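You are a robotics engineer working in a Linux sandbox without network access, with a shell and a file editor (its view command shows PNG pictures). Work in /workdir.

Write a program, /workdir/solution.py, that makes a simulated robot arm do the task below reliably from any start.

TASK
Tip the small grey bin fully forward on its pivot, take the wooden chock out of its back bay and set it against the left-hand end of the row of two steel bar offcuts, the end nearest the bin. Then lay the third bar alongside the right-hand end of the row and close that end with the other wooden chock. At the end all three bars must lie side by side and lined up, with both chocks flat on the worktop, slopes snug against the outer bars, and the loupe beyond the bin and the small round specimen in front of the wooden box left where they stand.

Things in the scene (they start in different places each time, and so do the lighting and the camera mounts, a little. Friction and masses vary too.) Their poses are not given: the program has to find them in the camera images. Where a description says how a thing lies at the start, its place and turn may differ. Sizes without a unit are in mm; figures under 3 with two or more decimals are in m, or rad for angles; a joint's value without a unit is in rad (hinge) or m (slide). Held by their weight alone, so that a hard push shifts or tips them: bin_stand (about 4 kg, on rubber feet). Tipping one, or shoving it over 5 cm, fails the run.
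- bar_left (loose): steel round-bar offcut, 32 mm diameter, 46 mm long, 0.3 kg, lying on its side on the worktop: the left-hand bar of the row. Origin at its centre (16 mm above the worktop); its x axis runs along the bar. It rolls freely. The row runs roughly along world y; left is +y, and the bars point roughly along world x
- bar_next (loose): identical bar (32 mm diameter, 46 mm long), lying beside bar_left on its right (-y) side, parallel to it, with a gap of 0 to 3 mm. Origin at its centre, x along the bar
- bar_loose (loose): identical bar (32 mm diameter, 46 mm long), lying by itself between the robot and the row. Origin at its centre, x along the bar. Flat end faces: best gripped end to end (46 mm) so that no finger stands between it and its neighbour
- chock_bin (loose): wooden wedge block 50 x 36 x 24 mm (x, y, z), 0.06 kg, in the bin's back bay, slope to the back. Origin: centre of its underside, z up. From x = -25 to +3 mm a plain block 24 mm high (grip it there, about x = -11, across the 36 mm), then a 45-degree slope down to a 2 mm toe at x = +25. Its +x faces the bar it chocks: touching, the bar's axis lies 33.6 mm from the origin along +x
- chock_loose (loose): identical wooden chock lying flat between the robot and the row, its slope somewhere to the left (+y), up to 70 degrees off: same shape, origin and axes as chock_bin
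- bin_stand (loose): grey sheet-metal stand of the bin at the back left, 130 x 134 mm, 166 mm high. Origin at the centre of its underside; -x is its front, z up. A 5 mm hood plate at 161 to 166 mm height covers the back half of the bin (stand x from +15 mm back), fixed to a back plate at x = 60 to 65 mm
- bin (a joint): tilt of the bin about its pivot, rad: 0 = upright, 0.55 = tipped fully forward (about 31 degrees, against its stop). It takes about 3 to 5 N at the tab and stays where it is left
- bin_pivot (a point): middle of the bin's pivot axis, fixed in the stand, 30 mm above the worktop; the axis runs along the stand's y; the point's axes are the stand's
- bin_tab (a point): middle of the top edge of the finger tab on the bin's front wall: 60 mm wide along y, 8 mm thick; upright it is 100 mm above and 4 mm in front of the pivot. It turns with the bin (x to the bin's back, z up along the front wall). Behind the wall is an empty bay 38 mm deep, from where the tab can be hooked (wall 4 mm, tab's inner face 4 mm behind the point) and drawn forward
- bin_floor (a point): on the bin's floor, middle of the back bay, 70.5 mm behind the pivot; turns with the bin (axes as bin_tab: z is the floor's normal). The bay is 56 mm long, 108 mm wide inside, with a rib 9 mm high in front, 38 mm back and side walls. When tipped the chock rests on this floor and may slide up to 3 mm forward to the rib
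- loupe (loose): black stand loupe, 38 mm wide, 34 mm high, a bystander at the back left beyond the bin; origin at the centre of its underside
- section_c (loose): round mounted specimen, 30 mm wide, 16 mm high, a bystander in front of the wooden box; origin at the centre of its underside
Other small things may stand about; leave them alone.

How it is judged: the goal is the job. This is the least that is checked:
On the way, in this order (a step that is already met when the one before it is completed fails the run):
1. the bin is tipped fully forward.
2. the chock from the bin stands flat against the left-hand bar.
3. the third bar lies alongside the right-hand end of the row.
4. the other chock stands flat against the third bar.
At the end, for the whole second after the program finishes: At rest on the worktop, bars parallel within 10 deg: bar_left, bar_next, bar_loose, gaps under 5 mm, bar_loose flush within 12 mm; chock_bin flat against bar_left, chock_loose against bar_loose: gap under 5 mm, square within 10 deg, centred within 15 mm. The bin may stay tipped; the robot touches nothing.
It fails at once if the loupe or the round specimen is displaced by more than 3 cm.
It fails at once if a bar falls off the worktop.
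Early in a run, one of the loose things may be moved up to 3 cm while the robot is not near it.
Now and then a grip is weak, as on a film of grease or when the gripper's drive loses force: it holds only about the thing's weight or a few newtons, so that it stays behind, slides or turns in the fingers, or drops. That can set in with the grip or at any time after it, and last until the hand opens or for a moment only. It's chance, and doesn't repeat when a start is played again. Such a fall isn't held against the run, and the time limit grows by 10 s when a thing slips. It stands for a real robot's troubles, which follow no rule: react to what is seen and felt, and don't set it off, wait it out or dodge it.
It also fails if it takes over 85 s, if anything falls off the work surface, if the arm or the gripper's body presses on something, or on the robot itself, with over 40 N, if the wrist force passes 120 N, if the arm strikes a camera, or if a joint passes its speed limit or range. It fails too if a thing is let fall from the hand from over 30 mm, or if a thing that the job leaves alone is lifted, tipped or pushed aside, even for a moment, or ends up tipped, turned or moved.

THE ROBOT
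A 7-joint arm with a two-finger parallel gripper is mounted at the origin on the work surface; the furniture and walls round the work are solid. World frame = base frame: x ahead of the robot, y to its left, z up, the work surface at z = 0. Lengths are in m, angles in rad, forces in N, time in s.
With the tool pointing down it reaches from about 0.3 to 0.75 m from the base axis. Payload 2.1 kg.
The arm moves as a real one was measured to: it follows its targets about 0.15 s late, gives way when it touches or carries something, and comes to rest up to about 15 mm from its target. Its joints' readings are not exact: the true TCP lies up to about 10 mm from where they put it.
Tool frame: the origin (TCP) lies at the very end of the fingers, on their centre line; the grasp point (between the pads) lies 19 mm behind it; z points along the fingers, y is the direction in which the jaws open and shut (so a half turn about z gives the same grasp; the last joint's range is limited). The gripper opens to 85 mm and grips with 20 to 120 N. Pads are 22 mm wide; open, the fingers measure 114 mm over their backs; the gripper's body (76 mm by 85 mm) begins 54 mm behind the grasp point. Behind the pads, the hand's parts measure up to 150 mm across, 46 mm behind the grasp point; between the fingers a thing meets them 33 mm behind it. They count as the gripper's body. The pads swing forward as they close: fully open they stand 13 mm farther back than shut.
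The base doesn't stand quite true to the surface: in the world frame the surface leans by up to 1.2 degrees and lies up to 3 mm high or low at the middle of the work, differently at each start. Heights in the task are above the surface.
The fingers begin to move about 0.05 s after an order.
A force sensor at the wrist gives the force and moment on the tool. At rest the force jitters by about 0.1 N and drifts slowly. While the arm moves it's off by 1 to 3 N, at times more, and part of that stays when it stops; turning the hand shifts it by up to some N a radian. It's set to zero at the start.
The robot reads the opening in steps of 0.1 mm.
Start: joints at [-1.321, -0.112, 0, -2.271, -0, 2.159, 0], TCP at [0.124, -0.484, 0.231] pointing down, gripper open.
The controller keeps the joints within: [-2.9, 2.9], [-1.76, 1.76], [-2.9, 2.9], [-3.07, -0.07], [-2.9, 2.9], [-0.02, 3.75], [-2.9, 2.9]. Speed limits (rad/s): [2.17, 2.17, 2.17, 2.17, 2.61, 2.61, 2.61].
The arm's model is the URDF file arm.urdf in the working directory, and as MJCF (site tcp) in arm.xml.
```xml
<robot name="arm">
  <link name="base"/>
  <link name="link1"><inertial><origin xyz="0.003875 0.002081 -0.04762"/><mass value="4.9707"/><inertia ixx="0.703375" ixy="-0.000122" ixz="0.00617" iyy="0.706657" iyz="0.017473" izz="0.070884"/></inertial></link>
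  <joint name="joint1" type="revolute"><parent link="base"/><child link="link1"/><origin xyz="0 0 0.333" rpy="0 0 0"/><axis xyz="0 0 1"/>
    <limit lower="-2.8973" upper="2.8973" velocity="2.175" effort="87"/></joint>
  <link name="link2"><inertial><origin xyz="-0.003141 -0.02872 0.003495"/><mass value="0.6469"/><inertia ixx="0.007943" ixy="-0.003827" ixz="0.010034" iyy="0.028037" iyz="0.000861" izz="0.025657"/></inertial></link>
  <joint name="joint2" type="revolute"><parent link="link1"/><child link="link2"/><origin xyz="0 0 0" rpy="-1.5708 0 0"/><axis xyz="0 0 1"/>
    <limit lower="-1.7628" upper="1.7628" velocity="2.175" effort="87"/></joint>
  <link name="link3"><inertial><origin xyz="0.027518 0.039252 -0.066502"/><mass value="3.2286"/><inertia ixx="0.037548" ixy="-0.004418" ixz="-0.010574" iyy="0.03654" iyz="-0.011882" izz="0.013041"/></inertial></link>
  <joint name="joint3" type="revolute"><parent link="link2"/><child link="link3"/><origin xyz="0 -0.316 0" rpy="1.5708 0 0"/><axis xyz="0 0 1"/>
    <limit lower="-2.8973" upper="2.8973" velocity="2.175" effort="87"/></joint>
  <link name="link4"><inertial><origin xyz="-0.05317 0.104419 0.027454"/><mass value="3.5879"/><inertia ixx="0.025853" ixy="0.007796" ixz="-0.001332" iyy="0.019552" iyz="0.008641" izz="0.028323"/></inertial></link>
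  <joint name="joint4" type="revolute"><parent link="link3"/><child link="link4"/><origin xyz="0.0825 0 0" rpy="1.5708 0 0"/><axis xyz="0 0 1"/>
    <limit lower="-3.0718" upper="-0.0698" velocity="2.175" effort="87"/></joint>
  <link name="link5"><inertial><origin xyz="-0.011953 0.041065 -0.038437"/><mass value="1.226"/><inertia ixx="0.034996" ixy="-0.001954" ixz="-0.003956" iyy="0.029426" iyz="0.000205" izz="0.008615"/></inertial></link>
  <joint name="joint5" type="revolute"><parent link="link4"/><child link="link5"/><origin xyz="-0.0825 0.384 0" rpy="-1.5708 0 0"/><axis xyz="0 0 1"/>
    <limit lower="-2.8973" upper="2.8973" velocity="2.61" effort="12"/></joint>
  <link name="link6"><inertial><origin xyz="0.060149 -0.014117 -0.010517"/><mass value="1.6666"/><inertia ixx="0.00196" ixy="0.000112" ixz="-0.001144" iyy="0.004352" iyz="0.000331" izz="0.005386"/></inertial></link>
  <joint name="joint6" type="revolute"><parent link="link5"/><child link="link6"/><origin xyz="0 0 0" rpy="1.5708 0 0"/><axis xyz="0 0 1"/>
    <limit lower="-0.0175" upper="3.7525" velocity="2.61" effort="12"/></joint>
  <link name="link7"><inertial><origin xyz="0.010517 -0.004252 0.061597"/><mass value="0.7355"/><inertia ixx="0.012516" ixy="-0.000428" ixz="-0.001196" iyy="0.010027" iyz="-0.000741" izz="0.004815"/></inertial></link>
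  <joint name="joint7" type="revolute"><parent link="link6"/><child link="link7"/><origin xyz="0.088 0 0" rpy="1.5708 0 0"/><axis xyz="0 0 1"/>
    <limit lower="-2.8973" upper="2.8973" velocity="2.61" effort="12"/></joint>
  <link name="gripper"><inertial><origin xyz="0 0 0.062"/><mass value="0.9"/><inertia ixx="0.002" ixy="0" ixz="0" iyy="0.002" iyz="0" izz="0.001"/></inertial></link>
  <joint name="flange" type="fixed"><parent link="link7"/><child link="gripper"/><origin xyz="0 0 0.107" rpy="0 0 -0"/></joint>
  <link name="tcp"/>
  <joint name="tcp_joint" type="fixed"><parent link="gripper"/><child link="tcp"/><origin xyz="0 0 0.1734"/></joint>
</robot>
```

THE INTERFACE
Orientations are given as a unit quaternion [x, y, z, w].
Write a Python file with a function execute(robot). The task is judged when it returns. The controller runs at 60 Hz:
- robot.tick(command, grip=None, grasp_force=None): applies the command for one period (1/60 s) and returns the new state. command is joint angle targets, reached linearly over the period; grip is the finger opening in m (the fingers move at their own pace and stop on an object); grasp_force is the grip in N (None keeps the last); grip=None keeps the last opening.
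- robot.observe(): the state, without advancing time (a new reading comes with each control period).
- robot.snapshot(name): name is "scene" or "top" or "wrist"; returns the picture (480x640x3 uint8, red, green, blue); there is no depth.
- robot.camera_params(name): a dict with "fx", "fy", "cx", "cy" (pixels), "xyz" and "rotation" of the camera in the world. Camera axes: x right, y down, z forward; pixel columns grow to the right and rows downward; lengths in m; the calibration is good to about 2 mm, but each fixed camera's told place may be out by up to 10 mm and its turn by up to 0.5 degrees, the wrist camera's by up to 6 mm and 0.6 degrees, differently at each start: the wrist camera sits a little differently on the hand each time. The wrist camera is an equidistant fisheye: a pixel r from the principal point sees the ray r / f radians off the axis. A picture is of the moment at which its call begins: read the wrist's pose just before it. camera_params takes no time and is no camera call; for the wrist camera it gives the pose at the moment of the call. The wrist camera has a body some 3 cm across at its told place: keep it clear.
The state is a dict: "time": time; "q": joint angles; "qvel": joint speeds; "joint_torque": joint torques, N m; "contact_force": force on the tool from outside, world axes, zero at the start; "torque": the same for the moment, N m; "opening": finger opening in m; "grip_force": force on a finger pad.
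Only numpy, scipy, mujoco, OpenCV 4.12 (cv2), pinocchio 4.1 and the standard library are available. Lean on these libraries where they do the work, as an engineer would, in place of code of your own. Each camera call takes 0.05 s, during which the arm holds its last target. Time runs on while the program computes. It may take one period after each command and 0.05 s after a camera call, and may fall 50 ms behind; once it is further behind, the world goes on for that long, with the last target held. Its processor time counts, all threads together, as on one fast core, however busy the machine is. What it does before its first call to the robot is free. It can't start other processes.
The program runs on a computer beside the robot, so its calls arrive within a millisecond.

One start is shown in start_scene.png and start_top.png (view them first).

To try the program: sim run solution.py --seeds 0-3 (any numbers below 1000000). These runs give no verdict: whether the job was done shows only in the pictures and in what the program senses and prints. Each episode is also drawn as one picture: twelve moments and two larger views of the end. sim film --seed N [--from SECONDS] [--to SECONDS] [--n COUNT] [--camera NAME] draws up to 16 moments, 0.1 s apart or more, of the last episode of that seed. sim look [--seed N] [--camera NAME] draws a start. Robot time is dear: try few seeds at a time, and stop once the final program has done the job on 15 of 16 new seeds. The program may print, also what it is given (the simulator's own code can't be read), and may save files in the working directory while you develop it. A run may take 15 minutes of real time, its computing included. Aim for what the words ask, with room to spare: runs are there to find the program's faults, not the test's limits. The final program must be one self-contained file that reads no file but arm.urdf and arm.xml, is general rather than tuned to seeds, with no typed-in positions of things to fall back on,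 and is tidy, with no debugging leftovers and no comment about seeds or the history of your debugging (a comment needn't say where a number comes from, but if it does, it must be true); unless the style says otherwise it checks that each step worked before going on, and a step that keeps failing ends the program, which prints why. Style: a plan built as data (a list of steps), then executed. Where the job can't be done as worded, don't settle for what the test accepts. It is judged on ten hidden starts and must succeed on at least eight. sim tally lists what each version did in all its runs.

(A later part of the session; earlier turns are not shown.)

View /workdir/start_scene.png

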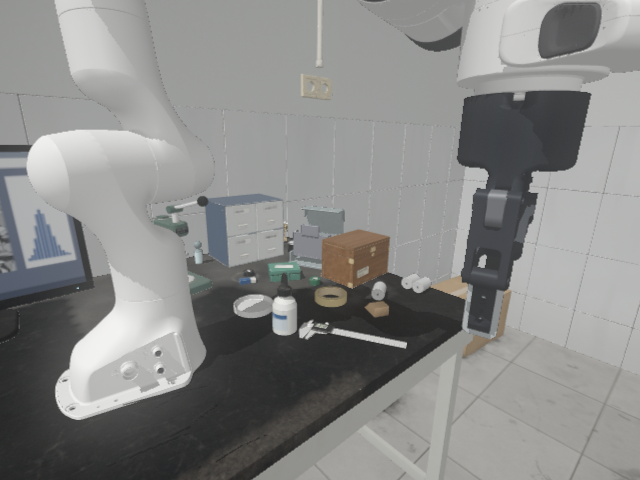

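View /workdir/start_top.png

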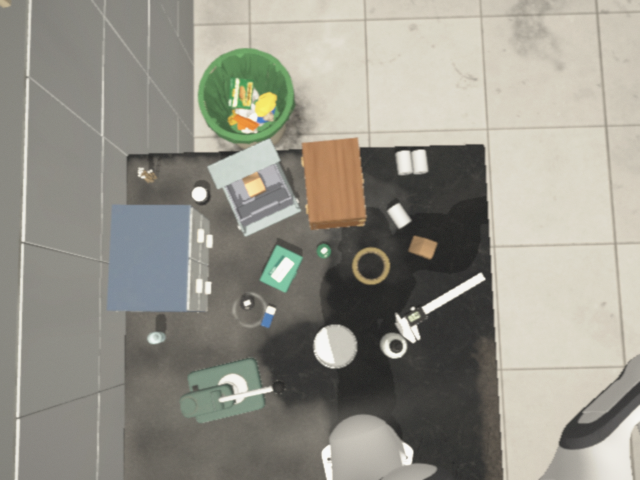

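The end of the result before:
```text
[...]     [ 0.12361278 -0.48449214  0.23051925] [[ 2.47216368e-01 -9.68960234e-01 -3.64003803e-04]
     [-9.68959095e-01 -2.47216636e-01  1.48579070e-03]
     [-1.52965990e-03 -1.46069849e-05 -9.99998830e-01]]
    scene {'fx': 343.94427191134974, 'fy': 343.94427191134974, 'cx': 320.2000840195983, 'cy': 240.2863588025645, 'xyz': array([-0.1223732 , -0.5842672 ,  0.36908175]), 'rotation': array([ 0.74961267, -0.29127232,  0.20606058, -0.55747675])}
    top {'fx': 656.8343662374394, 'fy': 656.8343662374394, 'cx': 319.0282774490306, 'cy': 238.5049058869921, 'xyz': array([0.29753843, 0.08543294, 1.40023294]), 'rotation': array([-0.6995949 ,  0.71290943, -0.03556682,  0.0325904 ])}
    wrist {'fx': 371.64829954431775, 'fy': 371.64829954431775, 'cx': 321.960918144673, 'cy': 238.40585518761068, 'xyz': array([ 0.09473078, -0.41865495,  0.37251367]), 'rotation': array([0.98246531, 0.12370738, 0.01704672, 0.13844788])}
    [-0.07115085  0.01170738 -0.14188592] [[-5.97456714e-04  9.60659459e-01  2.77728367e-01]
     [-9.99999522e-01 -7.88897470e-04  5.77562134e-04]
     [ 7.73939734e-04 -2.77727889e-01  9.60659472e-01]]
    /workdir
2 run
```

```bash
cd /workdir; cat > dev/a.py <<'E'
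import pickle,numpy as np
from scipy.spatial.transform import Rotation as Rot
o=pickle.load(open('dev/p0.pkl','rb'))
c=o['top'][0];R=Rot.from_quat(c['rotation']).as_matrix()
def bp(u,v,z):
    u=(u-720)/2+150;v=v/2+110
    d=R@[(u-c['cx'])/c['fx'],(v-c['cy'])/c['fy'],1];return (c['xyz']+d*(z-c['xyz'][2])/d[2]).round(3)
for n,a in dict(barL=(1182,135,.016),barN=(1214,130,.016),loose=(1160,266,.016),ch=(1287,212,.02),boxFRbot=(1128,222,0),boxFRtop=(1132,208,.1),boxBR=(1117,48,.1),boxFL=(1015,215,.1),hoodFL=(825,143,.166),hoodFR=(960,105,.166),corner=(1368,65,0),edge=(1388,500,0),spec=(1072,317,.016)).items(): print(n,bp(*a))
E
python3 dev/a.py
```

```text
barL [ 0.56  -0.057  0.016]
barN [ 0.565 -0.091  0.016]
loose [ 0.42  -0.029  0.016]
ch [ 0.474 -0.165  0.02 ]
boxFRbot [0.469 0.002 0.   ]
boxFRtop [0.471 0.004 0.1  ]
boxBR [0.634 0.015 0.1  ]
boxFL [0.466 0.121 0.1  ]
hoodFL [0.53  0.299 0.166]
hoodFR [0.564 0.17  0.166]
corner [ 0.636 -0.263  0.   ]
edge [ 0.169 -0.264  0.   ]
spec [0.368 0.065 0.016]
```

```bash
cd /workdir; cat > dev/p1.py <<'E'
import numpy as np, mujoco, pickle, os, time
from scipy.spatial.transform import Rotation as Rot, Slerp
m=mujoco.MjModel.from_xml_path('arm.xml'); d=mujoco.MjData(m)
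def fk(q):
    d.qpos[:]=q; mujoco.mj_kinematics(m,d); return d.site_xpos[0].copy(), d.site_xmat[0].reshape(3,3).copy()
def ik(q,p,R):
    q=q.copy(); J=np.zeros((6,7))
    for i in range(30):
        a,B=fk(q); mujoco.mj_comPos(m,d); mujoco.mj_jacSite(m,d,J[:3],J[3:],0)
        e=np.r_[p-a,Rot.from_matrix(R@B.T).as_rotvec()]
        if np.linalg.norm(e)<1e-5: break
        q+=np.linalg.lstsq(np.vstack([J,[0,0,.1,0,0,0,0]]),np.r_[e,-.1*q[2]],rcond=None)[0]
    return q
def down(yaw,pitch=0): return Rot.from_euler('ZY',[yaw,pitch]).as_matrix()@np.diag([1,-1,-1.])
def execute(robot):
    log=[];shots=[]
    S={'q':robot.observe()['q'].copy()}
    def tick(q,g=None):
        s=robot.tick(q,g); log.append((q.copy(),s)); S['q']=q
    def move(p,R,T,g=None,hold=.7):
        p0,R0=fk(S['q']); sl=Slerp([0,1],Rot.from_matrix([R0,R]))
        n=int(T*60)
        for i in range(1,n+1):
            u=i/n;u=u**3*(10-15*u+6*u*u)
            tick(ik(S['q'],p0+u*(np.array(p)-p0),sl(u).as_matrix()),g)
        for i in range(int(hold*60)): tick(S['q'],g)
    def shot(n='wrist'):
        s=robot.observe();c=robot.camera_params(n);shots.append((n,s,c,robot.snapshot(n)))
    shot('top');shot('scene');shot()
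    for g in (.046,.0,.085):
        for i in range(50): tick(S['q'],g)
        shot()
    move([.42,-.12,.22],down(0),2.2);shot()
    move([.50,-.10,.14],down(0),1.2);shot()
    move([.54,-.12,.14],down(-1.57),1.8);shot()
    move([.54,-.12,.14],down(1.0),2.5);shot()
    move([.45,-.02,.22],down(0.3),1.5);shot()
    move([.45,.2,.22],down(0.2,-.3),1.5);shot();shot('scene')
    move([.52,.22,.22],down(0.2,0),1.2);shot()
    move([.48,.12,.22],down(1.3,-.3),1.5);shot()
    move([.42,.16,.19],down(0.2,-.55),1.5);shot()
    for dp in ([.005,0,0],[.01,0,0],[.01,.005,0],[.01,.01,0],[.01,.01,.005],[.01,.01,.01]):
        move(np.array([.42,.16,.19])+dp,down(0.2,-.55),.4,hold=.4)
    pickle.dump((log,shots),open(f'dev/p1_{int(time.time()*10)%100000}.pkl','wb'))
E
sim run dev/p1.py --seeds 1; ls dev; python3 - <<'E'
import pickle,glob,cv2,numpy as np
log,sh=pickle.load(open(glob.glob('/workdir/dev/p1_*.pkl')[0],'rb'))
ims=[s[3][...,::-1] for s in sh]
print(len(ims))
g=lambda i:(255*(i/255.)**.7).astype(np.uint8)
cv2.imwrite('/workdir/dev/a.png',g(np.vstack([np.hstack(ims[3:6]),np.hstack(ims[6:9])])))
cv2.imwrite('/workdir/dev/b.png',g(np.vstack([np.hstack(ims[9:12]),np.hstack(ims[13:16])])))
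E
```

View /workdir/dev/a.png

View /workdir/dev/b.png

```text
seed 1: ran (30.6 s)
  peaks (forces smoothed over 0.04 s; joint_speed as a share of its limit): {'wrist_N': 1.14, 'joint_speed': 1.0}
seed 1 drawn, picture: /workdir/pics/film_3_1.png
1 run
a.png
a.py
p0.pkl
p0.py
p1.py
p1_61172.pkl
16
```

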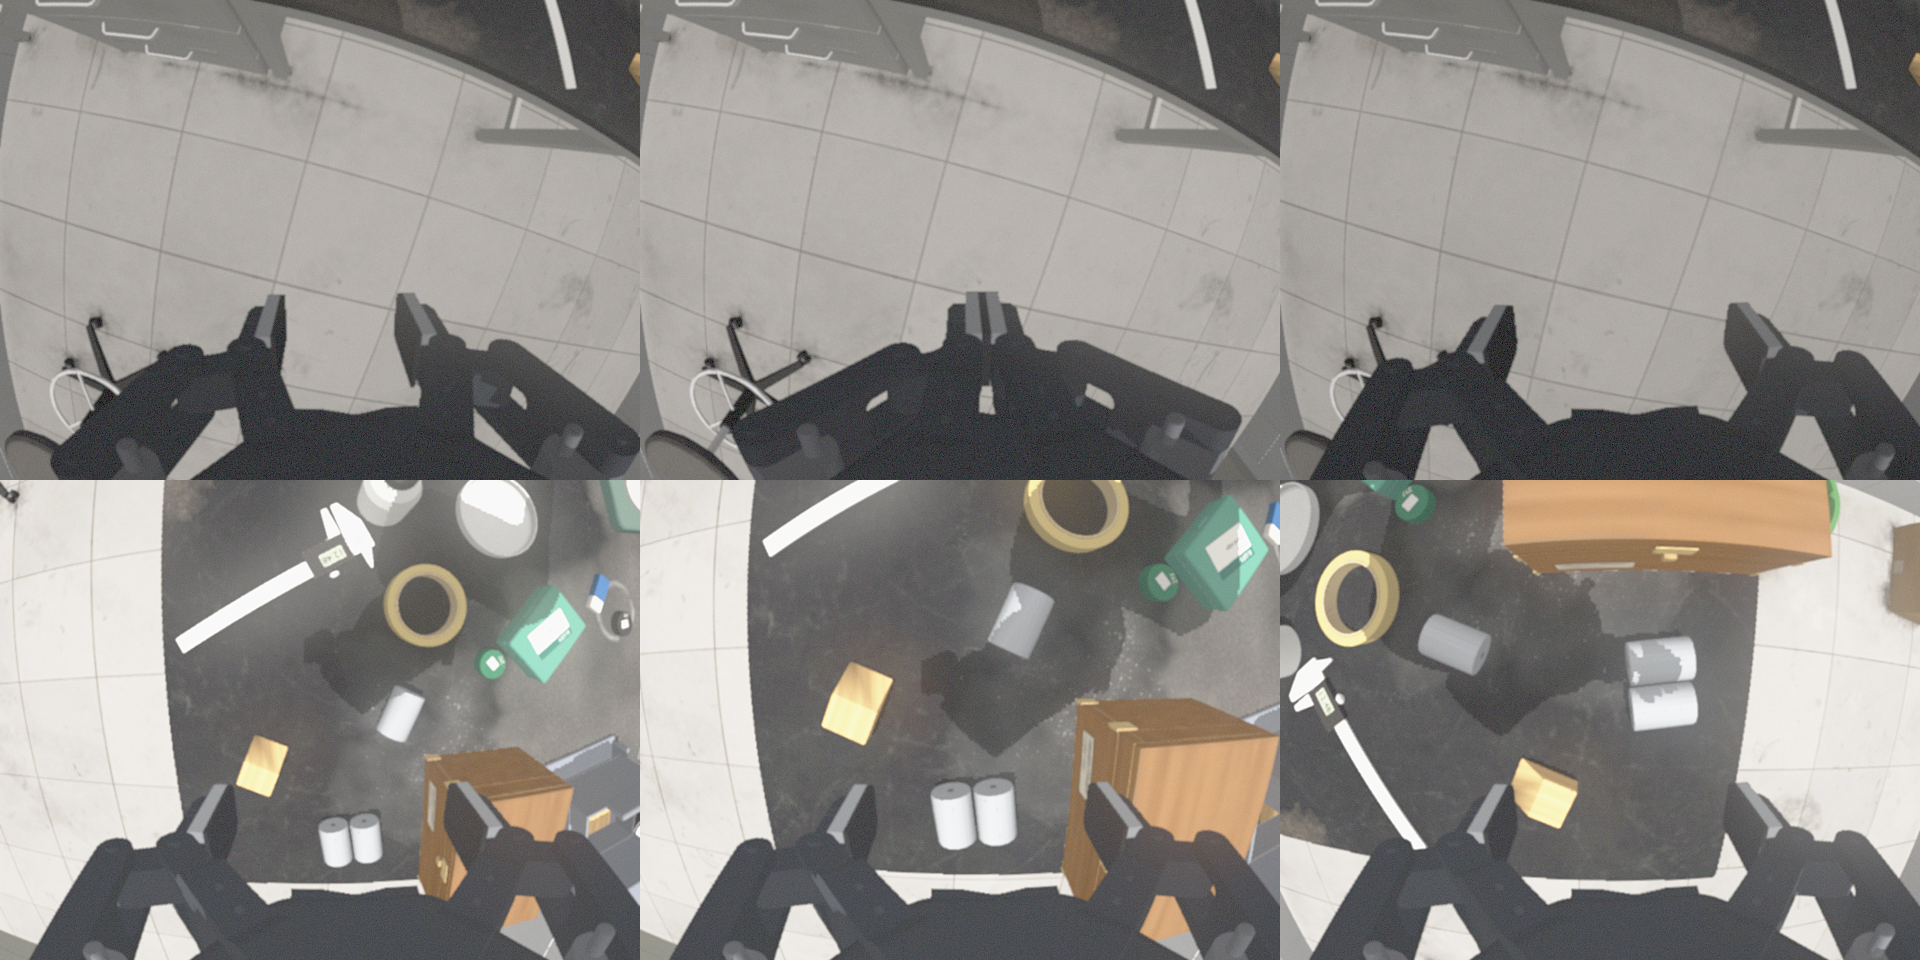

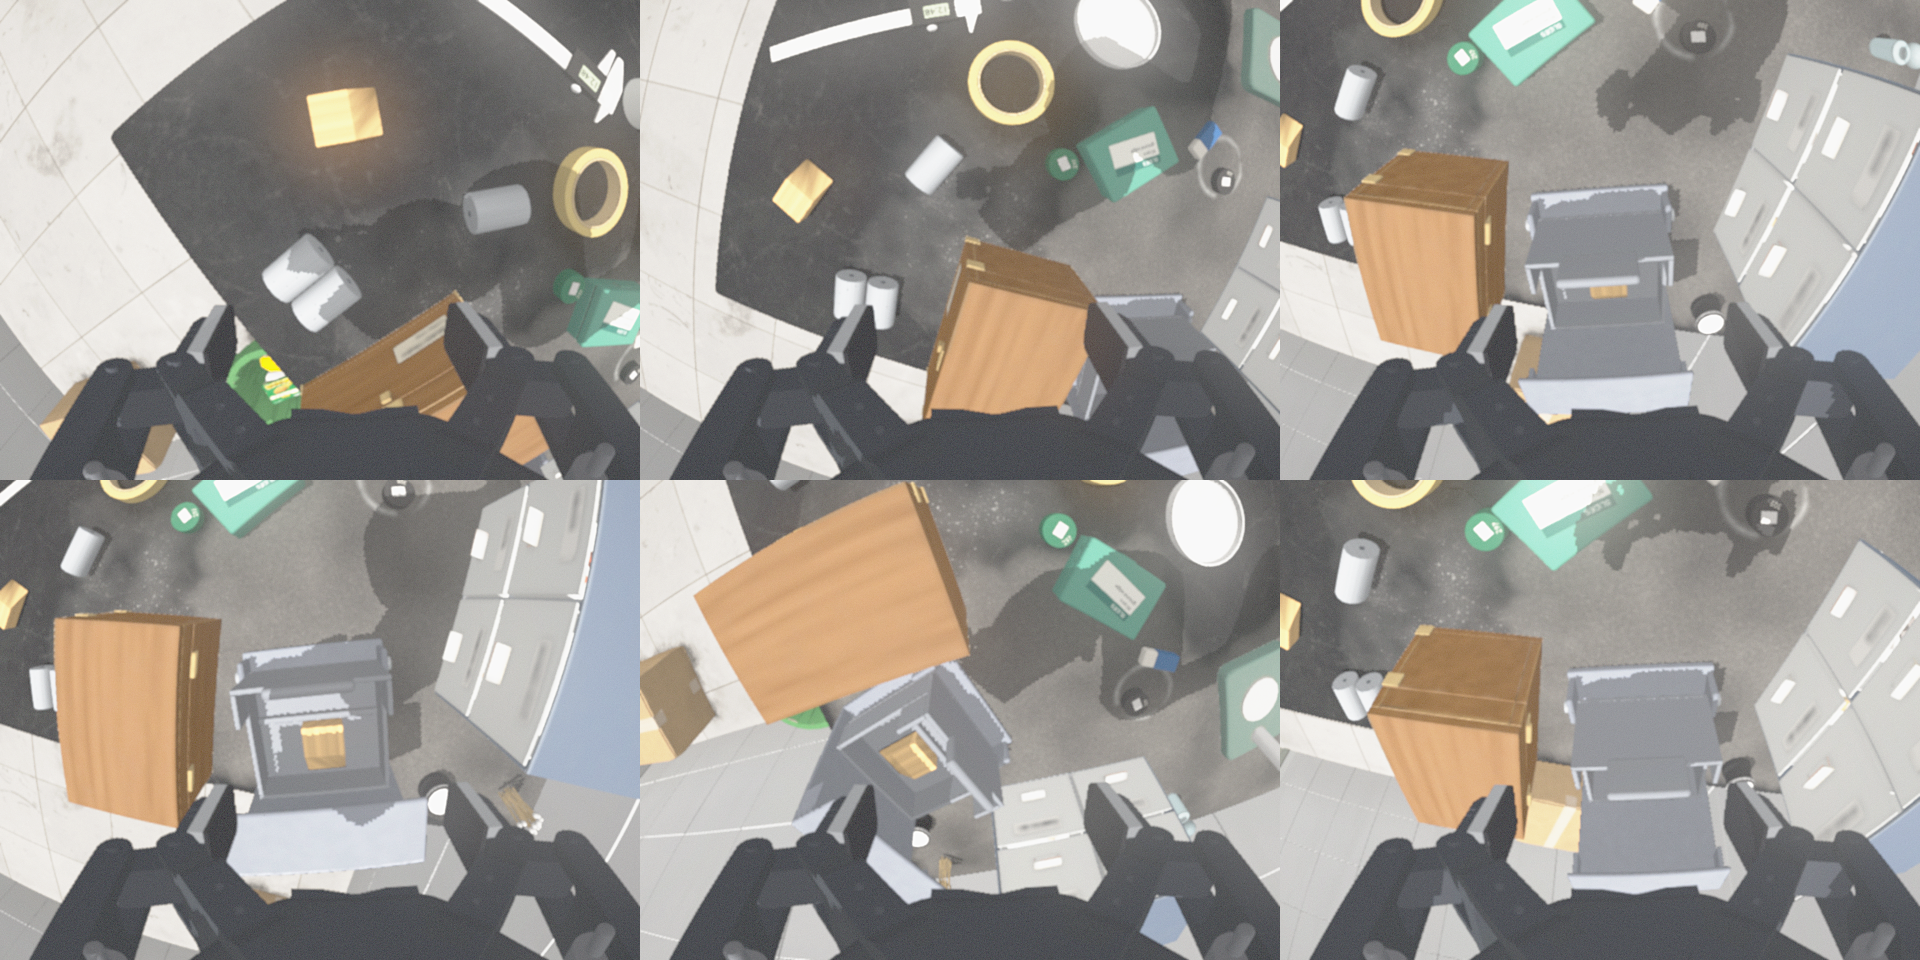

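```bash
cd /workdir; cat > dev/a.py <<'E'
import pickle,glob,cv2,numpy as np,sys
sys.path.insert(0,'dev')
from p1 import fk
np.set_printoptions(precision=2,suppress=True,linewidth=200)
log,sh=pickle.load(open(glob.glob('/workdir/dev/p1_*.pkl')[0],'rb'))
t=np.array([l[1]['time'] for l in log]);c=np.array([l[0] for l in log]);q=np.array([l[1]['q'] for l in log]);v=np.array([l[1]['qvel'] for l in log])
F=np.array([l[1]['contact_force'] for l in log])
for s in sh:
    i=min(np.searchsorted(t,s[1]['time']-1e-6),len(t)-1); print(round(t[i],2),(c[i]-q[i])*1e3,(fk(c[i])[0]-fk(q[i])[0])*1e3,F[i],s[1]['opening'])
for j in range(7):
    mv=abs(v[:,j])>.03
    A=np.c_[v[:,j],np.sign(v[:,j]),np.gradient(cv2.blur(v[:,j:j+1],(1,7))[:,0])*60,np.ones(len(t))][mv]
    x=np.linalg.lstsq(A,(c-q)[mv,j],rcond=None)[0]; print(j,mv.sum(),x*1e3,np.std(A@x-(c-q)[mv,j])*1e3)
for i in range(len(t)-300,len(t),8): print(round(t[i],2),fk(c[i])[0]*1e3,fk(q[i])[0]*1e3,(c[i]-q[i])*1e3)
print([round(l[1]['opening']*1e3,1) for l in log[:150:3]])
print(q[20:140].std(0)*1e3)
z=lambda i,x,y:cv2.resize(sh[i][3][y:y+280,x:x+280,::-1],None,fx=3.4,fy=3.4,interpolation=cv2.INTER_CUBIC)
cv2.imwrite('dev/a.png',np.vstack([np.hstack([z(11,190,150),z(13,190,130)]),np.hstack([z(14,130,140),z(15,230,150)])]))
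E
python3 dev/a.py
```

View /workdir/dev/a.png

View /workdir/pics/film_3_1.png

```text
0.17 [-0.    0.01  0.06 -0.02 -0.    0.03  0.01] [ 0.03  0.01 -0.01] [-0.06  0.17 -0.03] 0.085342
0.17 [-0.    0.01  0.06 -0.02 -0.    0.03  0.01] [ 0.03  0.01 -0.01] [-0.06  0.17 -0.03] 0.085342
0.17 [-0.    0.01  0.06 -0.02 -0.    0.03  0.01] [ 0.03  0.01 -0.01] [-0.06  0.17 -0.03] 0.085342
0.98 [-0.02 -0.53 -0.03 -0.03 -0.    0.07  0.  ] [-0.01 -0.06  0.25] [-0.09  0.17  0.01] 0.046008
1.87 [ 0.04 -0.54  0.03 -0.03  0.03 -0.02  0.  ] [ 0.05 -0.03  0.26] [-0.13  0.21  0.12] 0.0
2.75 [ 0.03 -0.53 -0.01 -0.05  0.02  0.05  0.01] [ 0.02 -0.04  0.25] [0.02 0.1  0.06] 0.08505800000000001
5.7 [ 16.23   8.35 -16.32   9.5    0.01   9.19 -16.52] [ 5.82 -0.82  1.42] [0.4  1.6  0.17] 0.08505800000000001
7.65 [ 18.19   1.76 -15.75   4.67   0.    10.09  24.08] [4.97 0.11 1.88] [0.3  1.37 0.01] 0.08505800000000001
10.2 [ -1.69   9.39   0.12  22.55   0.01 -30.21  21.83] [ 0.63 -1.03  1.56] [-0.24  0.08  0.23] 0.08505800000000001
13.45 [ -1.71   9.19   0.13  22.06  -0.05 -30.25 -17.99] [ 0.42 -0.99  1.46] [-0.46  2.07  0.07] 0.08505800000000001
15.7 [  8.78 -12.27  -6.02  -3.52  -0.03 -17.58  24.55] [-5.    1.71  2.42] [ 0.3   1.44 -0.15] 0.08505800000000001
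17.95 [ 13.46   2.23 -14.49  -6.86 -21.91  30.23  32.48] [3.97 1.52 0.41] [0.04 1.67 0.27] 0.08505800000000001
18.07 [ 13.48   2.22 -14.48  -6.88 -21.88  30.26  32.45] [3.97 1.54 0.42] [0.02 1.68 0.3 ] 0.08505800000000001
19.95 [ -4.69   5.39   0.42  21.08  23.71 -36.27 -27.89] [-2.45  0.94  3.24] [ 0.28  1.59 -0.01] 0.08505800000000001
22.2 [ -9.3  -18.47   9.77 -15.76  22.14  12.66 -25.63] [-1.03  1.66  3.77] [-0.75  1.94  0.51] 0.08505800000000001
24.45 [ -7.62 -10.88  -5.3   -7.74 -25.06  24.24  29.24] [1.79 0.12 5.26] [-0.31  1.71  0.46] 0.08505800000000001
0 471 [143.81   9.28  11.11   2.24] 4.930201253569197
1 517 [171.02  20.46  23.46  -5.41] 4.54772083534066
2 66 [67.21 -2.97 30.12 -7.42] 6.9063467703000265
3 546 [184.8   18.12  19.94  -0.29] 6.544651750518764
4 298 [152.1   24.1   10.41  -0.99] 6.790230709455707
5 362 [186.45  18.31  13.1   -0.97] 15.621130028576845
6 804 [182.54  27.18  13.02  -0.44] 18.103452715672187
24.27 [420. 160. 190.] [418.22 159.85 184.73] [ -7.62 -10.89  -5.22  -7.71 -25.12  24.18  29.59]
24.4 [420. 160. 190.] [418.24 159.88 184.77] [ -7.62 -10.85  -5.25  -7.77 -25.11  24.18  29.32]
24.58 [420.32 160.   190.  ] [418.22 159.88 184.74] [ -7.92  -9.77  -5.3   -6.87 -25.06  24.51  28.96]
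24.72 [422.89 160.   190.  ] [418.26 159.94 184.81] [-10.3   -0.9   -5.26   0.15 -24.61  26.5   26.63]
24.85 [424.92 160.   190.  ] [418.8  159.57 185.21] [-10.46   6.02  -5.     5.71 -24.2   26.11  24.69]
24.98 [425. 160. 190.] [419.68 158.87 185.8 ] [ -8.05   6.21  -4.82   5.29 -24.11  24.55  24.64]
25.12 [425. 160. 190.] [419.99 158.76 186.09] [ -7.55   6.31  -4.9    4.81 -24.13  24.52  24.61]
25.25 [425. 160. 190.] [420.01 158.76 186.1 ] [ -7.58   6.26  -4.83   4.78 -24.17  24.47  24.65]
25.38 [425.32 160.   190.  ] [420.02 158.74 186.1 ] [ -7.81   7.34  -4.84   5.64 -24.04  24.76  24.32]
25.52 [427.89 160.   190.  ] [420.09 158.77 186.18] [ -9.97  16.03  -4.87  12.52 -23.3   26.79  21.77]
25.65 [429.92 160.   190.  ] [421.4  158.52 187.4 ] [-10.26  22.83  -4.86  15.64 -22.57  28.37  19.62]
25.78 [430. 160. 190.] [423.28 158.1  188.74] [ -8.19  21.75  -4.87  11.98 -22.51  28.44  19.52]
25.92 [430. 160. 190.] [423.76 158.03 188.41] [ -7.76  19.12  -4.83  10.26 -22.53  28.42  19.55]
26.05 [430. 160. 190.] [423.68 158.03 187.94] [ -7.8   17.81  -4.84  10.01 -22.54  28.45  19.59]
26.18 [430.   160.32 190.  ] [423.72 158.07 187.96] [ -7.24  18.11  -4.89  10.47 -24.41  28.08  21.89]
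26.32 [430.   162.89 190.  ] [423.79 158.11 188.06] [ -2.82  21.51  -4.84  14.88 -38.39  25.66  40.25]
26.45 [430.   164.92 190.  ] [424.19 158.76 188.45] [  0.73  23.21  -4.82  16.5  -39.37  23.77  48.47]
26.58 [430. 165. 190.] [424.78 159.61 188.61] [  0.92  20.57  -4.89  13.41 -26.77  23.66  36.4 ]
26.72 [430. 165. 190.] [425.08 159.86 188.32] [  0.9   18.24  -4.86  11.73 -23.67  23.7   33.3 ]
26.85 [430. 165. 190.] [425.17 159.89 188.16] [  0.9   17.35  -4.86  11.26 -23.37  23.69  33.1 ]
26.98 [430.   165.32 190.  ] [425.16 159.87 188.15] [  1.52  17.8   -4.84  11.88 -25.12  23.37  35.38]
27.12 [430.   167.89 190.  ] [425.19 159.99 188.21] [  6.14  21.16  -4.83  16.3  -36.92  20.85  51.21]
27.25 [430.   169.92 190.  ] [425.41 161.05 188.57] [  9.13  22.82  -4.85  17.89 -35.22  18.79  52.1 ]
27.38 [430. 170. 190.] [425.54 163.45 188.78] [  5.46  19.95  -4.83  14.51 -24.3   18.73  37.59]
27.52 [430. 170. 190.] [425.71 164.17 188.5 ] [  4.34  17.47  -4.86  12.74 -22.05  18.69  34.05]
27.65 [430. 170. 190.] [425.78 164.2  188.28] [  4.34  16.5   -4.89  12.28 -21.99  18.71  34.01]
27.78 [430.   170.   190.32] [425.82 164.19 188.32] [  5.07  15.35  -4.84  12.08 -18.94  17.62  31.45]
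27.92 [430.   170.   192.89] [425.92 164.27 188.45] [10.59  6.42 -4.93 11.02  4.55  9.06 12.47]
28.05 [430.   170.   194.92] [426.92 164.85 189.67] [14.13 -0.54 -4.86  8.21 21.88  2.17 -1.61]
28.18 [430. 170. 195.] [428.12 165.96 191.32] [12.72 -0.74 -4.85  4.97 22.13  1.9  -2.2 ]
28.32 [430. 170. 195.] [428.27 166.19 191.54] [12.27 -0.83 -4.82  4.47 21.85  1.94 -2.16]
28.45 [430. 170. 195.] [428.27 166.2  191.54] [12.28 -0.79 -4.86  4.49 21.79  1.93 -2.14]
28.58 [430.   170.   195.32] [428.3  166.23 191.62] [12.88 -1.81 -4.87  4.38 24.53  0.82 -4.28]
28.72 [430.   170.   197.89] [428.34 166.27 191.65] [ 17.55 -10.46  -4.85   4.19  42.85  -7.94 -20.91]
28.85 [430.   170.   199.92] [429.02 167.44 192.81] [ 18.08 -16.96  -4.87   2.61  45.93 -14.94 -33.1 ]
28.98 [430. 170. 200.] [429.87 169.02 195.01] [ 14.21 -14.74  -4.84   0.97  34.22 -15.25 -32.5 ]
29.12 [430. 170. 200.] [430.11 169.37 196.  ] [ 13.33 -12.71  -4.86   0.96  31.02 -15.23 -32.12]
29.25 [430. 170. 200.] [430.14 169.35 196.05] [ 13.3  -12.62  -4.82   0.96  30.49 -15.21 -32.15]
[85.3, 84.1, 77.7, 70.9, 63.9, 56.7, 49.1, 46.2, 46.0, 46.0, 46.0, 46.0, 46.0, 46.0, 46.0, 46.0, 46.0, 46.0, 42.5, 35.2, 27.7, 20.2, 12.8, 5.3, 0.3, 0.0, 0.0, 0.0, 0.0, 0.0, 0.0, 0.0, 0.0, 0.0, 0.0, 6.0, 13.3, 20.7, 28.3, 35.8, 43.2, 50.7, 58.1, 65.3, 72.3, 79.0, 84.5, 84.9, 85.1, 85.1]
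[0.02 0.02 0.02 0.02 0.02 0.02 0.03]
```

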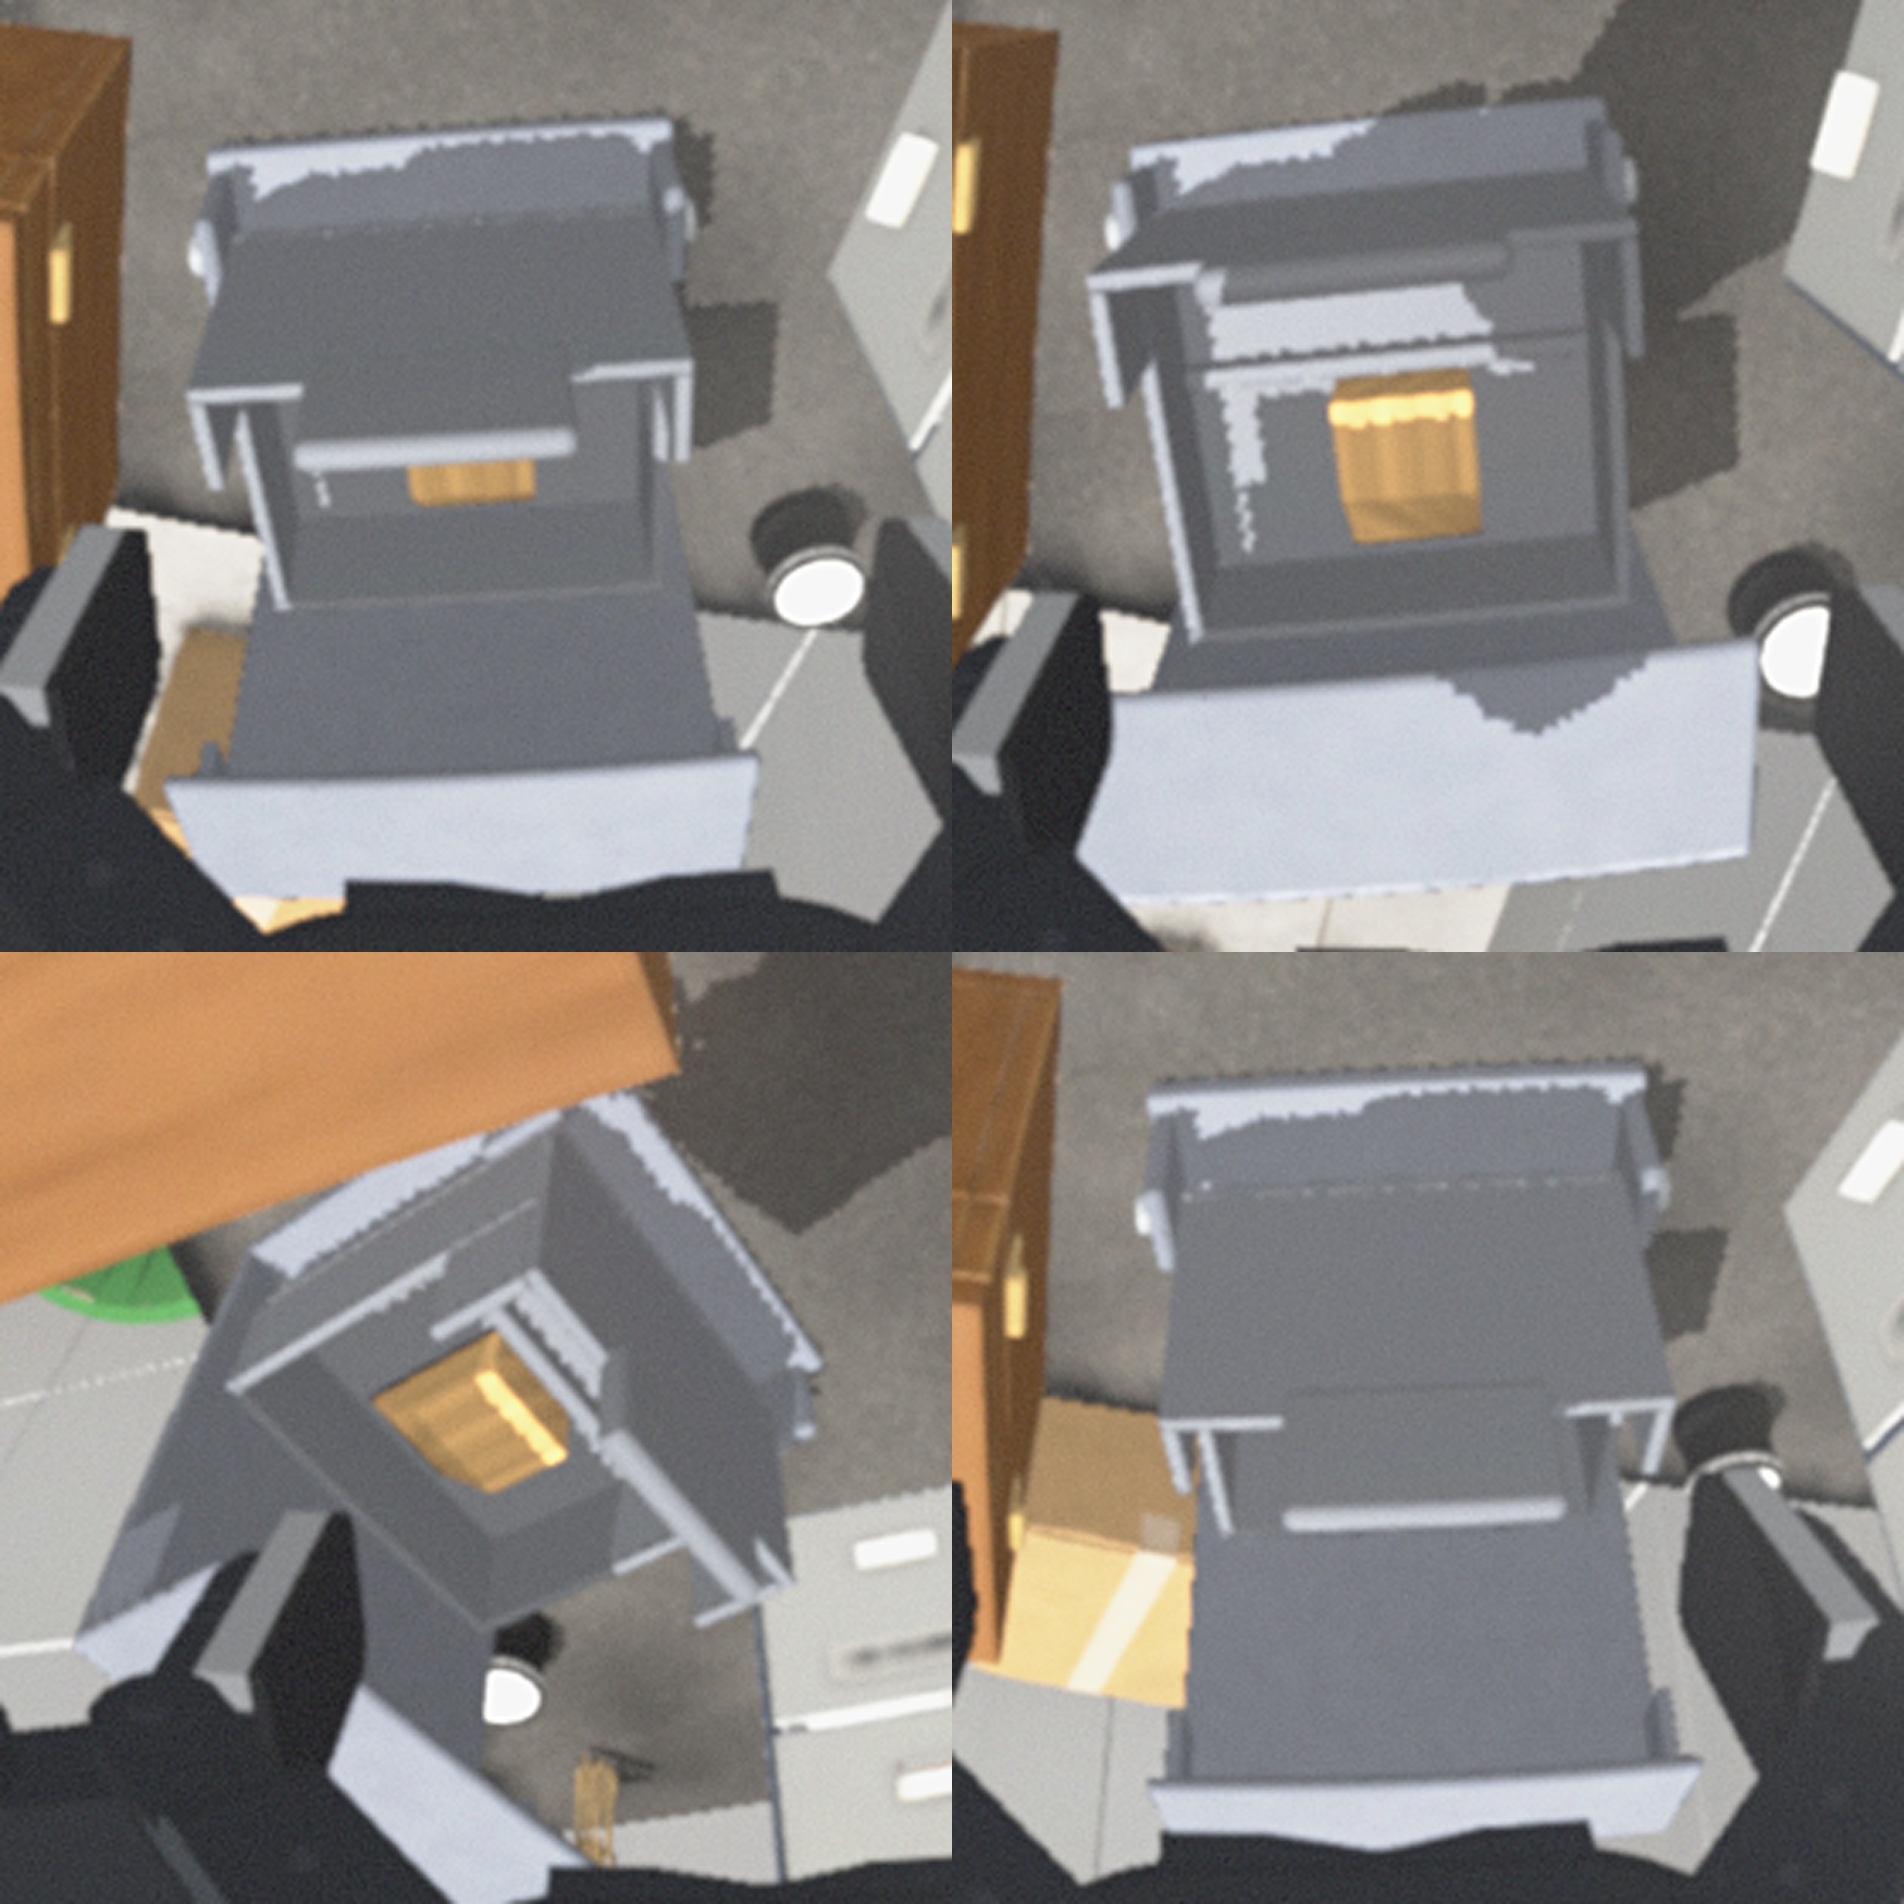

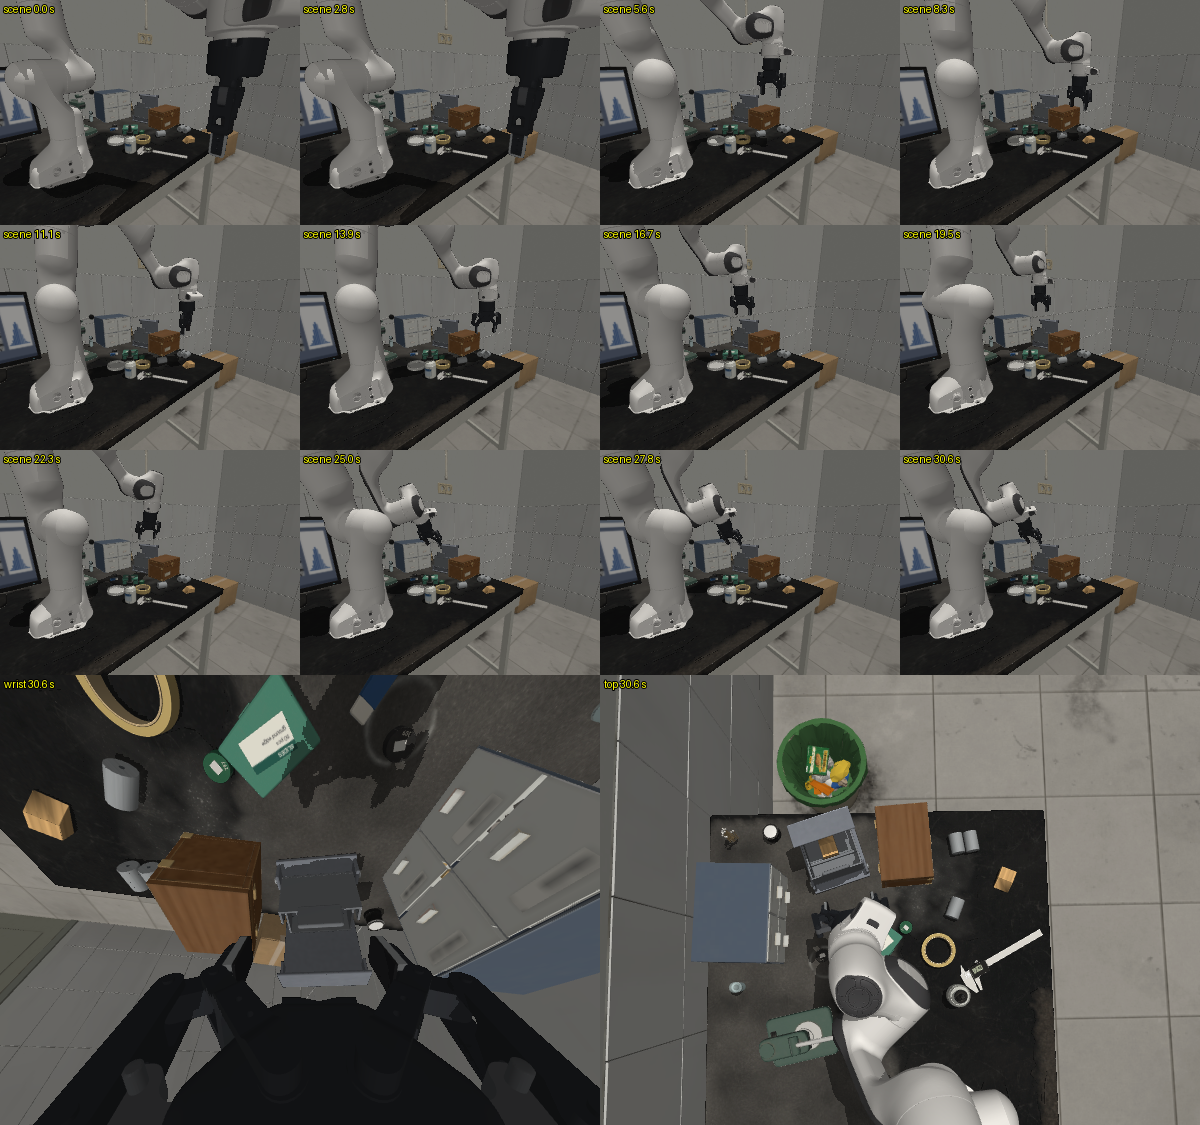

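```bash
cd /workdir; cat > dev/ident.py <<'E'
import pickle,glob,cv2,numpy as np,sys,mujoco
sys.path.insert(0,'dev')
from p1 import fk,m,d
from scipy.signal import savgol_filter as sg
np.set_printoptions(precision=2,suppress=True,linewidth=200)
log,sh=pickle.load(open(glob.glob('/workdir/dev/p1_*.pkl')[0],'rb'))
t=np.array([l[1]['time'] for l in log]);c=np.array([l[0] for l in log]);q=np.array([l[1]['q'] for l in log]);v=np.array([l[1]['qvel'] for l in log]);tau=np.array([l[1]['joint_torque'] for l in log])
a=sg(v,7,2,deriv=1,delta=1/60,axis=0)
Js=[];Ma=[];G=[]
for i in range(len(t)):
    d.qpos[:]=q[i];d.qvel[:]=0;mujoco.mj_forward(m,d);g=d.qfrc_bias.copy();G.append(g)
    d.qvel[:]=v[i];mujoco.mj_forward(m,d);r=np.zeros(7);mujoco.mj_mulM(m,d,r,a[i]);Ma.append(r+d.qfrc_bias-g)
    J=np.zeros((6,7));p=d.xpos[-1];mujoco.mj_jac(m,d,J[:3],J[3:],p,m.nbody-1);Js.append(J)
Js=np.array(Js);Ma=np.array(Ma);G=np.array(G)
for dl in (0,.5,1,1.5,2,3,4):
    e=np.array([np.interp(np.arange(len(t))-dl,np.arange(len(t)),c[:,j]) for j in range(7)]).T-q
    A=[];b=[];jj=[]
    for i in range(len(t)):
        J=Js[i];P=J[:3].T@J[:3];W=J[3:].T@J[3:]
        for j in range(7):
            if abs(v[i,j])>.02 and abs(v[i]).max()<2:
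                o=np.eye(7)[j]
                A.append(np.r_[o*e[i,j],-o*v[i,j],P[j]@e[i],W[j]@e[i],-P[j]@v[i],-W[j]@v[i],-o*np.sign(v[i,j]),o]);b.append(Ma[i,j]);jj.append(j)
    A=np.array(A);b=np.array(b)
    fix=np.zeros(A.shape[1]);idx=[0,1,2,3,4,5,6];fix[idx]=[40,30,50,25,35,25,10];fr=[k for k in range(A.shape[1]) if k not in idx]
    x=fix.copy();x[fr]=np.linalg.lstsq(A[:,fr],b-A@fix,rcond=None)[0]
    print(dl,np.std(A@x-b),x[7:14],x[14:18],x[18:25],x[25:])
for i in range(170,330,8):print(t[i].round(2),(tau-G)[i],v[i])
E
python3 dev/ident.py
```

```text
0 0.3003091346765991 [6.81 5.96 7.24 5.81 4.65 4.46 1.71] [260.67   1.42  28.13   0.36] [0.6  0.8  0.22 0.57 0.9  0.53 0.31] [-0.09  0.44  0.17 -0.27 -0.03 -0.06  0.  ]
0.5 0.27225603850567603 [6.52 5.95 8.22 5.73 4.51 4.2  1.61] [299.11   2.42  30.46   0.54] [0.62 0.82 0.24 0.59 0.88 0.55 0.32] [-0.09  0.49  0.16 -0.31 -0.03 -0.07 -0.  ]
1 0.2432097917701499 [6.25 5.96 9.14 5.66 4.37 3.93 1.52] [342.68   3.59  32.69   0.74] [0.65 0.84 0.27 0.62 0.87 0.58 0.34] [-0.08  0.54  0.14 -0.36 -0.04 -0.07 -0.01]
1.5 0.21528719530346574 [5.97 5.99 9.92 5.57 4.21 3.67 1.43] [387.42   4.86  34.32   0.93] [0.68 0.87 0.3  0.65 0.85 0.61 0.35] [-0.07  0.59  0.13 -0.41 -0.05 -0.08 -0.02]
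2 0.18624096836248683 [ 5.71  6.06 10.6   5.5   4.04  3.39  1.34] [437.72   6.33  35.68   1.13] [0.71 0.9  0.34 0.68 0.84 0.65 0.37] [-0.06  0.65  0.11 -0.46 -0.07 -0.08 -0.03]
3 0.13069889764901407 [ 5.21  6.24 11.45  5.35  3.66  2.84  1.16] [543.91   9.53  36.31   1.51] [0.77 0.95 0.42 0.75 0.81 0.72 0.41] [-0.03  0.76  0.09 -0.57 -0.09 -0.1  -0.04]
4 0.08673425926322217 [ 4.72  6.51 11.43  5.17  3.2   2.28  0.98] [655.88  12.8   33.78   1.77] [0.84 1.   0.52 0.83 0.78 0.8  0.46] [ 0.    0.88  0.06 -0.67 -0.12 -0.11 -0.06]
3.15 [ 2.66 -0.85  2.37 -0.68  0.01 -0.25 -0.4 ] [ 0.04  0.    0.   -0.02  0.    0.   -0.  ]
3.28 [ 2.91 -3.    2.69 -0.65  0.07 -0.2  -0.49] [ 0.17 -0.03  0.02 -0.1  -0.    0.   -0.04]
3.42 [ 2.57 -3.87  2.26 -0.41  0.16 -0.19 -0.52] [ 0.31 -0.19  0.03 -0.24 -0.    0.   -0.12]
3.55 [ 2.34 -3.23  2.06 -0.57  0.25 -0.26 -0.44] [ 0.46 -0.35  0.03 -0.37 -0.    0.   -0.17]
3.68 [ 2.   -2.33  1.69 -0.53  0.33 -0.23 -0.44] [ 0.63 -0.43  0.04 -0.44 -0.   -0.   -0.19]
3.82 [ 1.49 -1.56  1.19 -0.3   0.42 -0.09 -0.4 ] [ 0.79 -0.43  0.04 -0.43 -0.    0.   -0.18]
3.95 [ 0.94 -0.94  0.7  -0.16  0.44  0.07 -0.4 ] [ 0.92 -0.36  0.03 -0.35 -0.   -0.   -0.15]
4.08 [ 0.46 -0.38  0.3  -0.02  0.48  0.33 -0.41] [ 0.98 -0.23  0.01 -0.21 -0.    0.   -0.13]
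4.22 [ 0.   -0.07 -0.08 -0.01  0.43  0.71 -0.46] [ 0.95 -0.06  0.   -0.06 -0.   -0.   -0.12]
4.35 [-0.3   0.79 -0.56  0.62  0.37  0.98 -0.47] [ 0.84  0.01 -0.    0.   -0.    0.05 -0.14]
4.48 [-0.56  1.48 -1.11  2.01  0.27  0.96 -0.42] [ 0.67  0.08 -0.    0.04 -0.    0.11 -0.16]
4.62 [-0.53  1.24 -1.47  1.86  0.19  0.97 -0.47] [ 0.47  0.18 -0.    0.15 -0.    0.06 -0.17]
4.75 [-0.39  0.63 -1.7   1.55  0.03  0.91 -0.47] [ 0.29  0.2  -0.    0.17  0.    0.02 -0.15]
4.88 [-0.1   0.09 -1.49  1.61  0.02  0.95 -0.45] [ 0.15  0.15 -0.02  0.12  0.    0.   -0.11]
5.02 [ 0.43 -0.06 -1.13  1.72 -0.05  0.84 -0.49] [ 0.04  0.06 -0.02  0.05 -0.    0.   -0.07]
5.15 [ 0.96  0.29 -0.57  1.79 -0.12  0.8  -0.47] [-0.    0.   -0.02  0.   -0.   -0.   -0.04]
5.28 [ 1.06  0.33 -0.5   1.77 -0.04  0.81 -0.45] [-0.    0.   -0.    0.   -0.   -0.   -0.01]
5.42 [ 0.98  0.29 -0.51  1.82 -0.09  0.84 -0.47] [ 0.  0. -0. -0. -0.  0.  0.]
5.55 [ 0.96  0.27 -0.52  1.78 -0.08  0.79 -0.49] [ 0. -0.  0. -0.  0.  0. -0.]
5.68 [ 1.    0.31 -0.55  1.81 -0.09  0.8  -0.53] [ 0.  0. -0. -0. -0.  0. -0.]
```

```bash
cd /workdir; sed -i 's/for dl in (0,.5,1,1.5,2,3,4)/for dl in (4,4.5,5,5.5,6,7)/; s/^for i in range(170.*//' dev/ident.py; cat >> dev/ident.py <<'E'
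# applied torque regression
for dl in (3.5,4,4.5,5,5.5,6):
    e=np.array([np.interp(np.arange(len(t))-dl,np.arange(len(t)),c[:,j]) for j in range(7)]).T-q
    A=[];b=[]
    for i in range(len(t)):
        J=Js[i];P=J[:3].T@J[:3];W=J[3:].T@J[3:]
        if abs(v[i]).max()>2: continue
        for j in range(7):
                o=np.eye(7)[j]
                A.append(np.r_[o*e[i,j],-o*v[i,j],P[j]@e[i],W[j]@e[i],-P[j]@v[i],-W[j]@v[i],o]);b.append(tau[i,j]-G[i,j])
    A=np.array(A);b=np.array(b);x=np.linalg.lstsq(A,b,rcond=None)[0]
    print(dl,np.std(A@x-b),x)
E
python3 dev/ident.py
```

```text
4 0.08673425926322217 [ 4.72  6.51 11.43  5.17  3.2   2.28  0.98] [655.88  12.8   33.78   1.77] [0.84 1.   0.52 0.83 0.78 0.8  0.46] [ 0.    0.88  0.06 -0.67 -0.12 -0.11 -0.06]
4.5 0.07903258824857003 [ 4.46  6.63 10.98  5.07  2.95  2.01  0.9 ] [708.87  14.17  31.05   1.83] [0.88 1.02 0.57 0.87 0.77 0.83 0.48] [ 0.02  0.93  0.05 -0.72 -0.13 -0.11 -0.07]
5 0.08772147534485218 [ 4.21  6.78 10.24  4.98  2.68  1.73  0.82] [763.72  15.36  27.55   1.84] [0.91 1.03 0.63 0.91 0.76 0.87 0.49] [ 0.03  0.98  0.04 -0.77 -0.15 -0.12 -0.07]
5.5 0.10729647247307189 [3.92 6.87 9.13 4.86 2.4  1.46 0.74] [809.59  16.09  22.95   1.78] [0.94 1.04 0.69 0.94 0.75 0.89 0.51] [ 0.05  1.02  0.03 -0.81 -0.15 -0.12 -0.07]
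6 0.1358218545186232 [3.63 6.96 7.68 4.74 2.11 1.19 0.67] [854.24  16.49  17.62   1.67] [0.97 1.04 0.76 0.98 0.74 0.91 0.51] [ 0.06  1.05  0.03 -0.84 -0.16 -0.13 -0.07]
7 0.19567972480840437 [2.98 6.98 3.75 4.44 1.54 0.69 0.52] [915.32  15.99   4.78   1.32] [1.02 1.02 0.88 1.03 0.73 0.92 0.51] [ 0.08  1.08  0.03 -0.88 -0.16 -0.13 -0.07]
3.5 0.1210580748305612 [ 41.18  26.47  52.65  26.53  34.22  23.56   9.1    5.5    6.14   7.28   5.75   3.45   2.05   0.98 715.26  15.55  43.06   2.25   0.04   0.42   0.04   0.13   0.    -0.01  -0.06]
4 0.112411238165814 [ 40.57  27.04  54.4   26.83  34.75  23.6    9.25   5.17   6.31   7.36   5.71   3.27   1.85   0.93 749.1   16.28  39.33   2.22   0.06   0.45   0.06   0.09  -0.    -0.01  -0.07]
4.5 0.11197026032926856 [ 39.78  27.89  55.93  26.92  35.11  23.7    9.32   4.81   6.47   7.32   5.61   3.04   1.65   0.86 775.95  16.72  34.68   2.13   0.07   0.47   0.07   0.06  -0.01  -0.02  -0.07]
5 0.11959448753146079 [ 38.76  28.86  57.58  26.72  35.33  23.87   9.31   4.45   6.62   7.1    5.46   2.78   1.46   0.79 801.04  16.98  29.51   2.02   0.07   0.49   0.08   0.04  -0.01  -0.03  -0.07]
5.5 0.13201464187708783 [ 37.74  29.99  58.85  26.34  35.43  24.1    9.25   4.09   6.72   6.84   5.25   2.5    1.27   0.71 819.24  17.    23.69   1.88   0.08   0.5    0.09   0.02  -0.01  -0.03  -0.07]
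6 0.1490510077411375 [ 36.56  31.14  60.16  25.69  35.42  24.38   9.13   3.73   6.79   6.43   5.     2.2    1.08   0.62 835.55  16.87  17.53   1.72   0.09   0.5    0.1    0.01  -0.    -0.03  -0.07]
```

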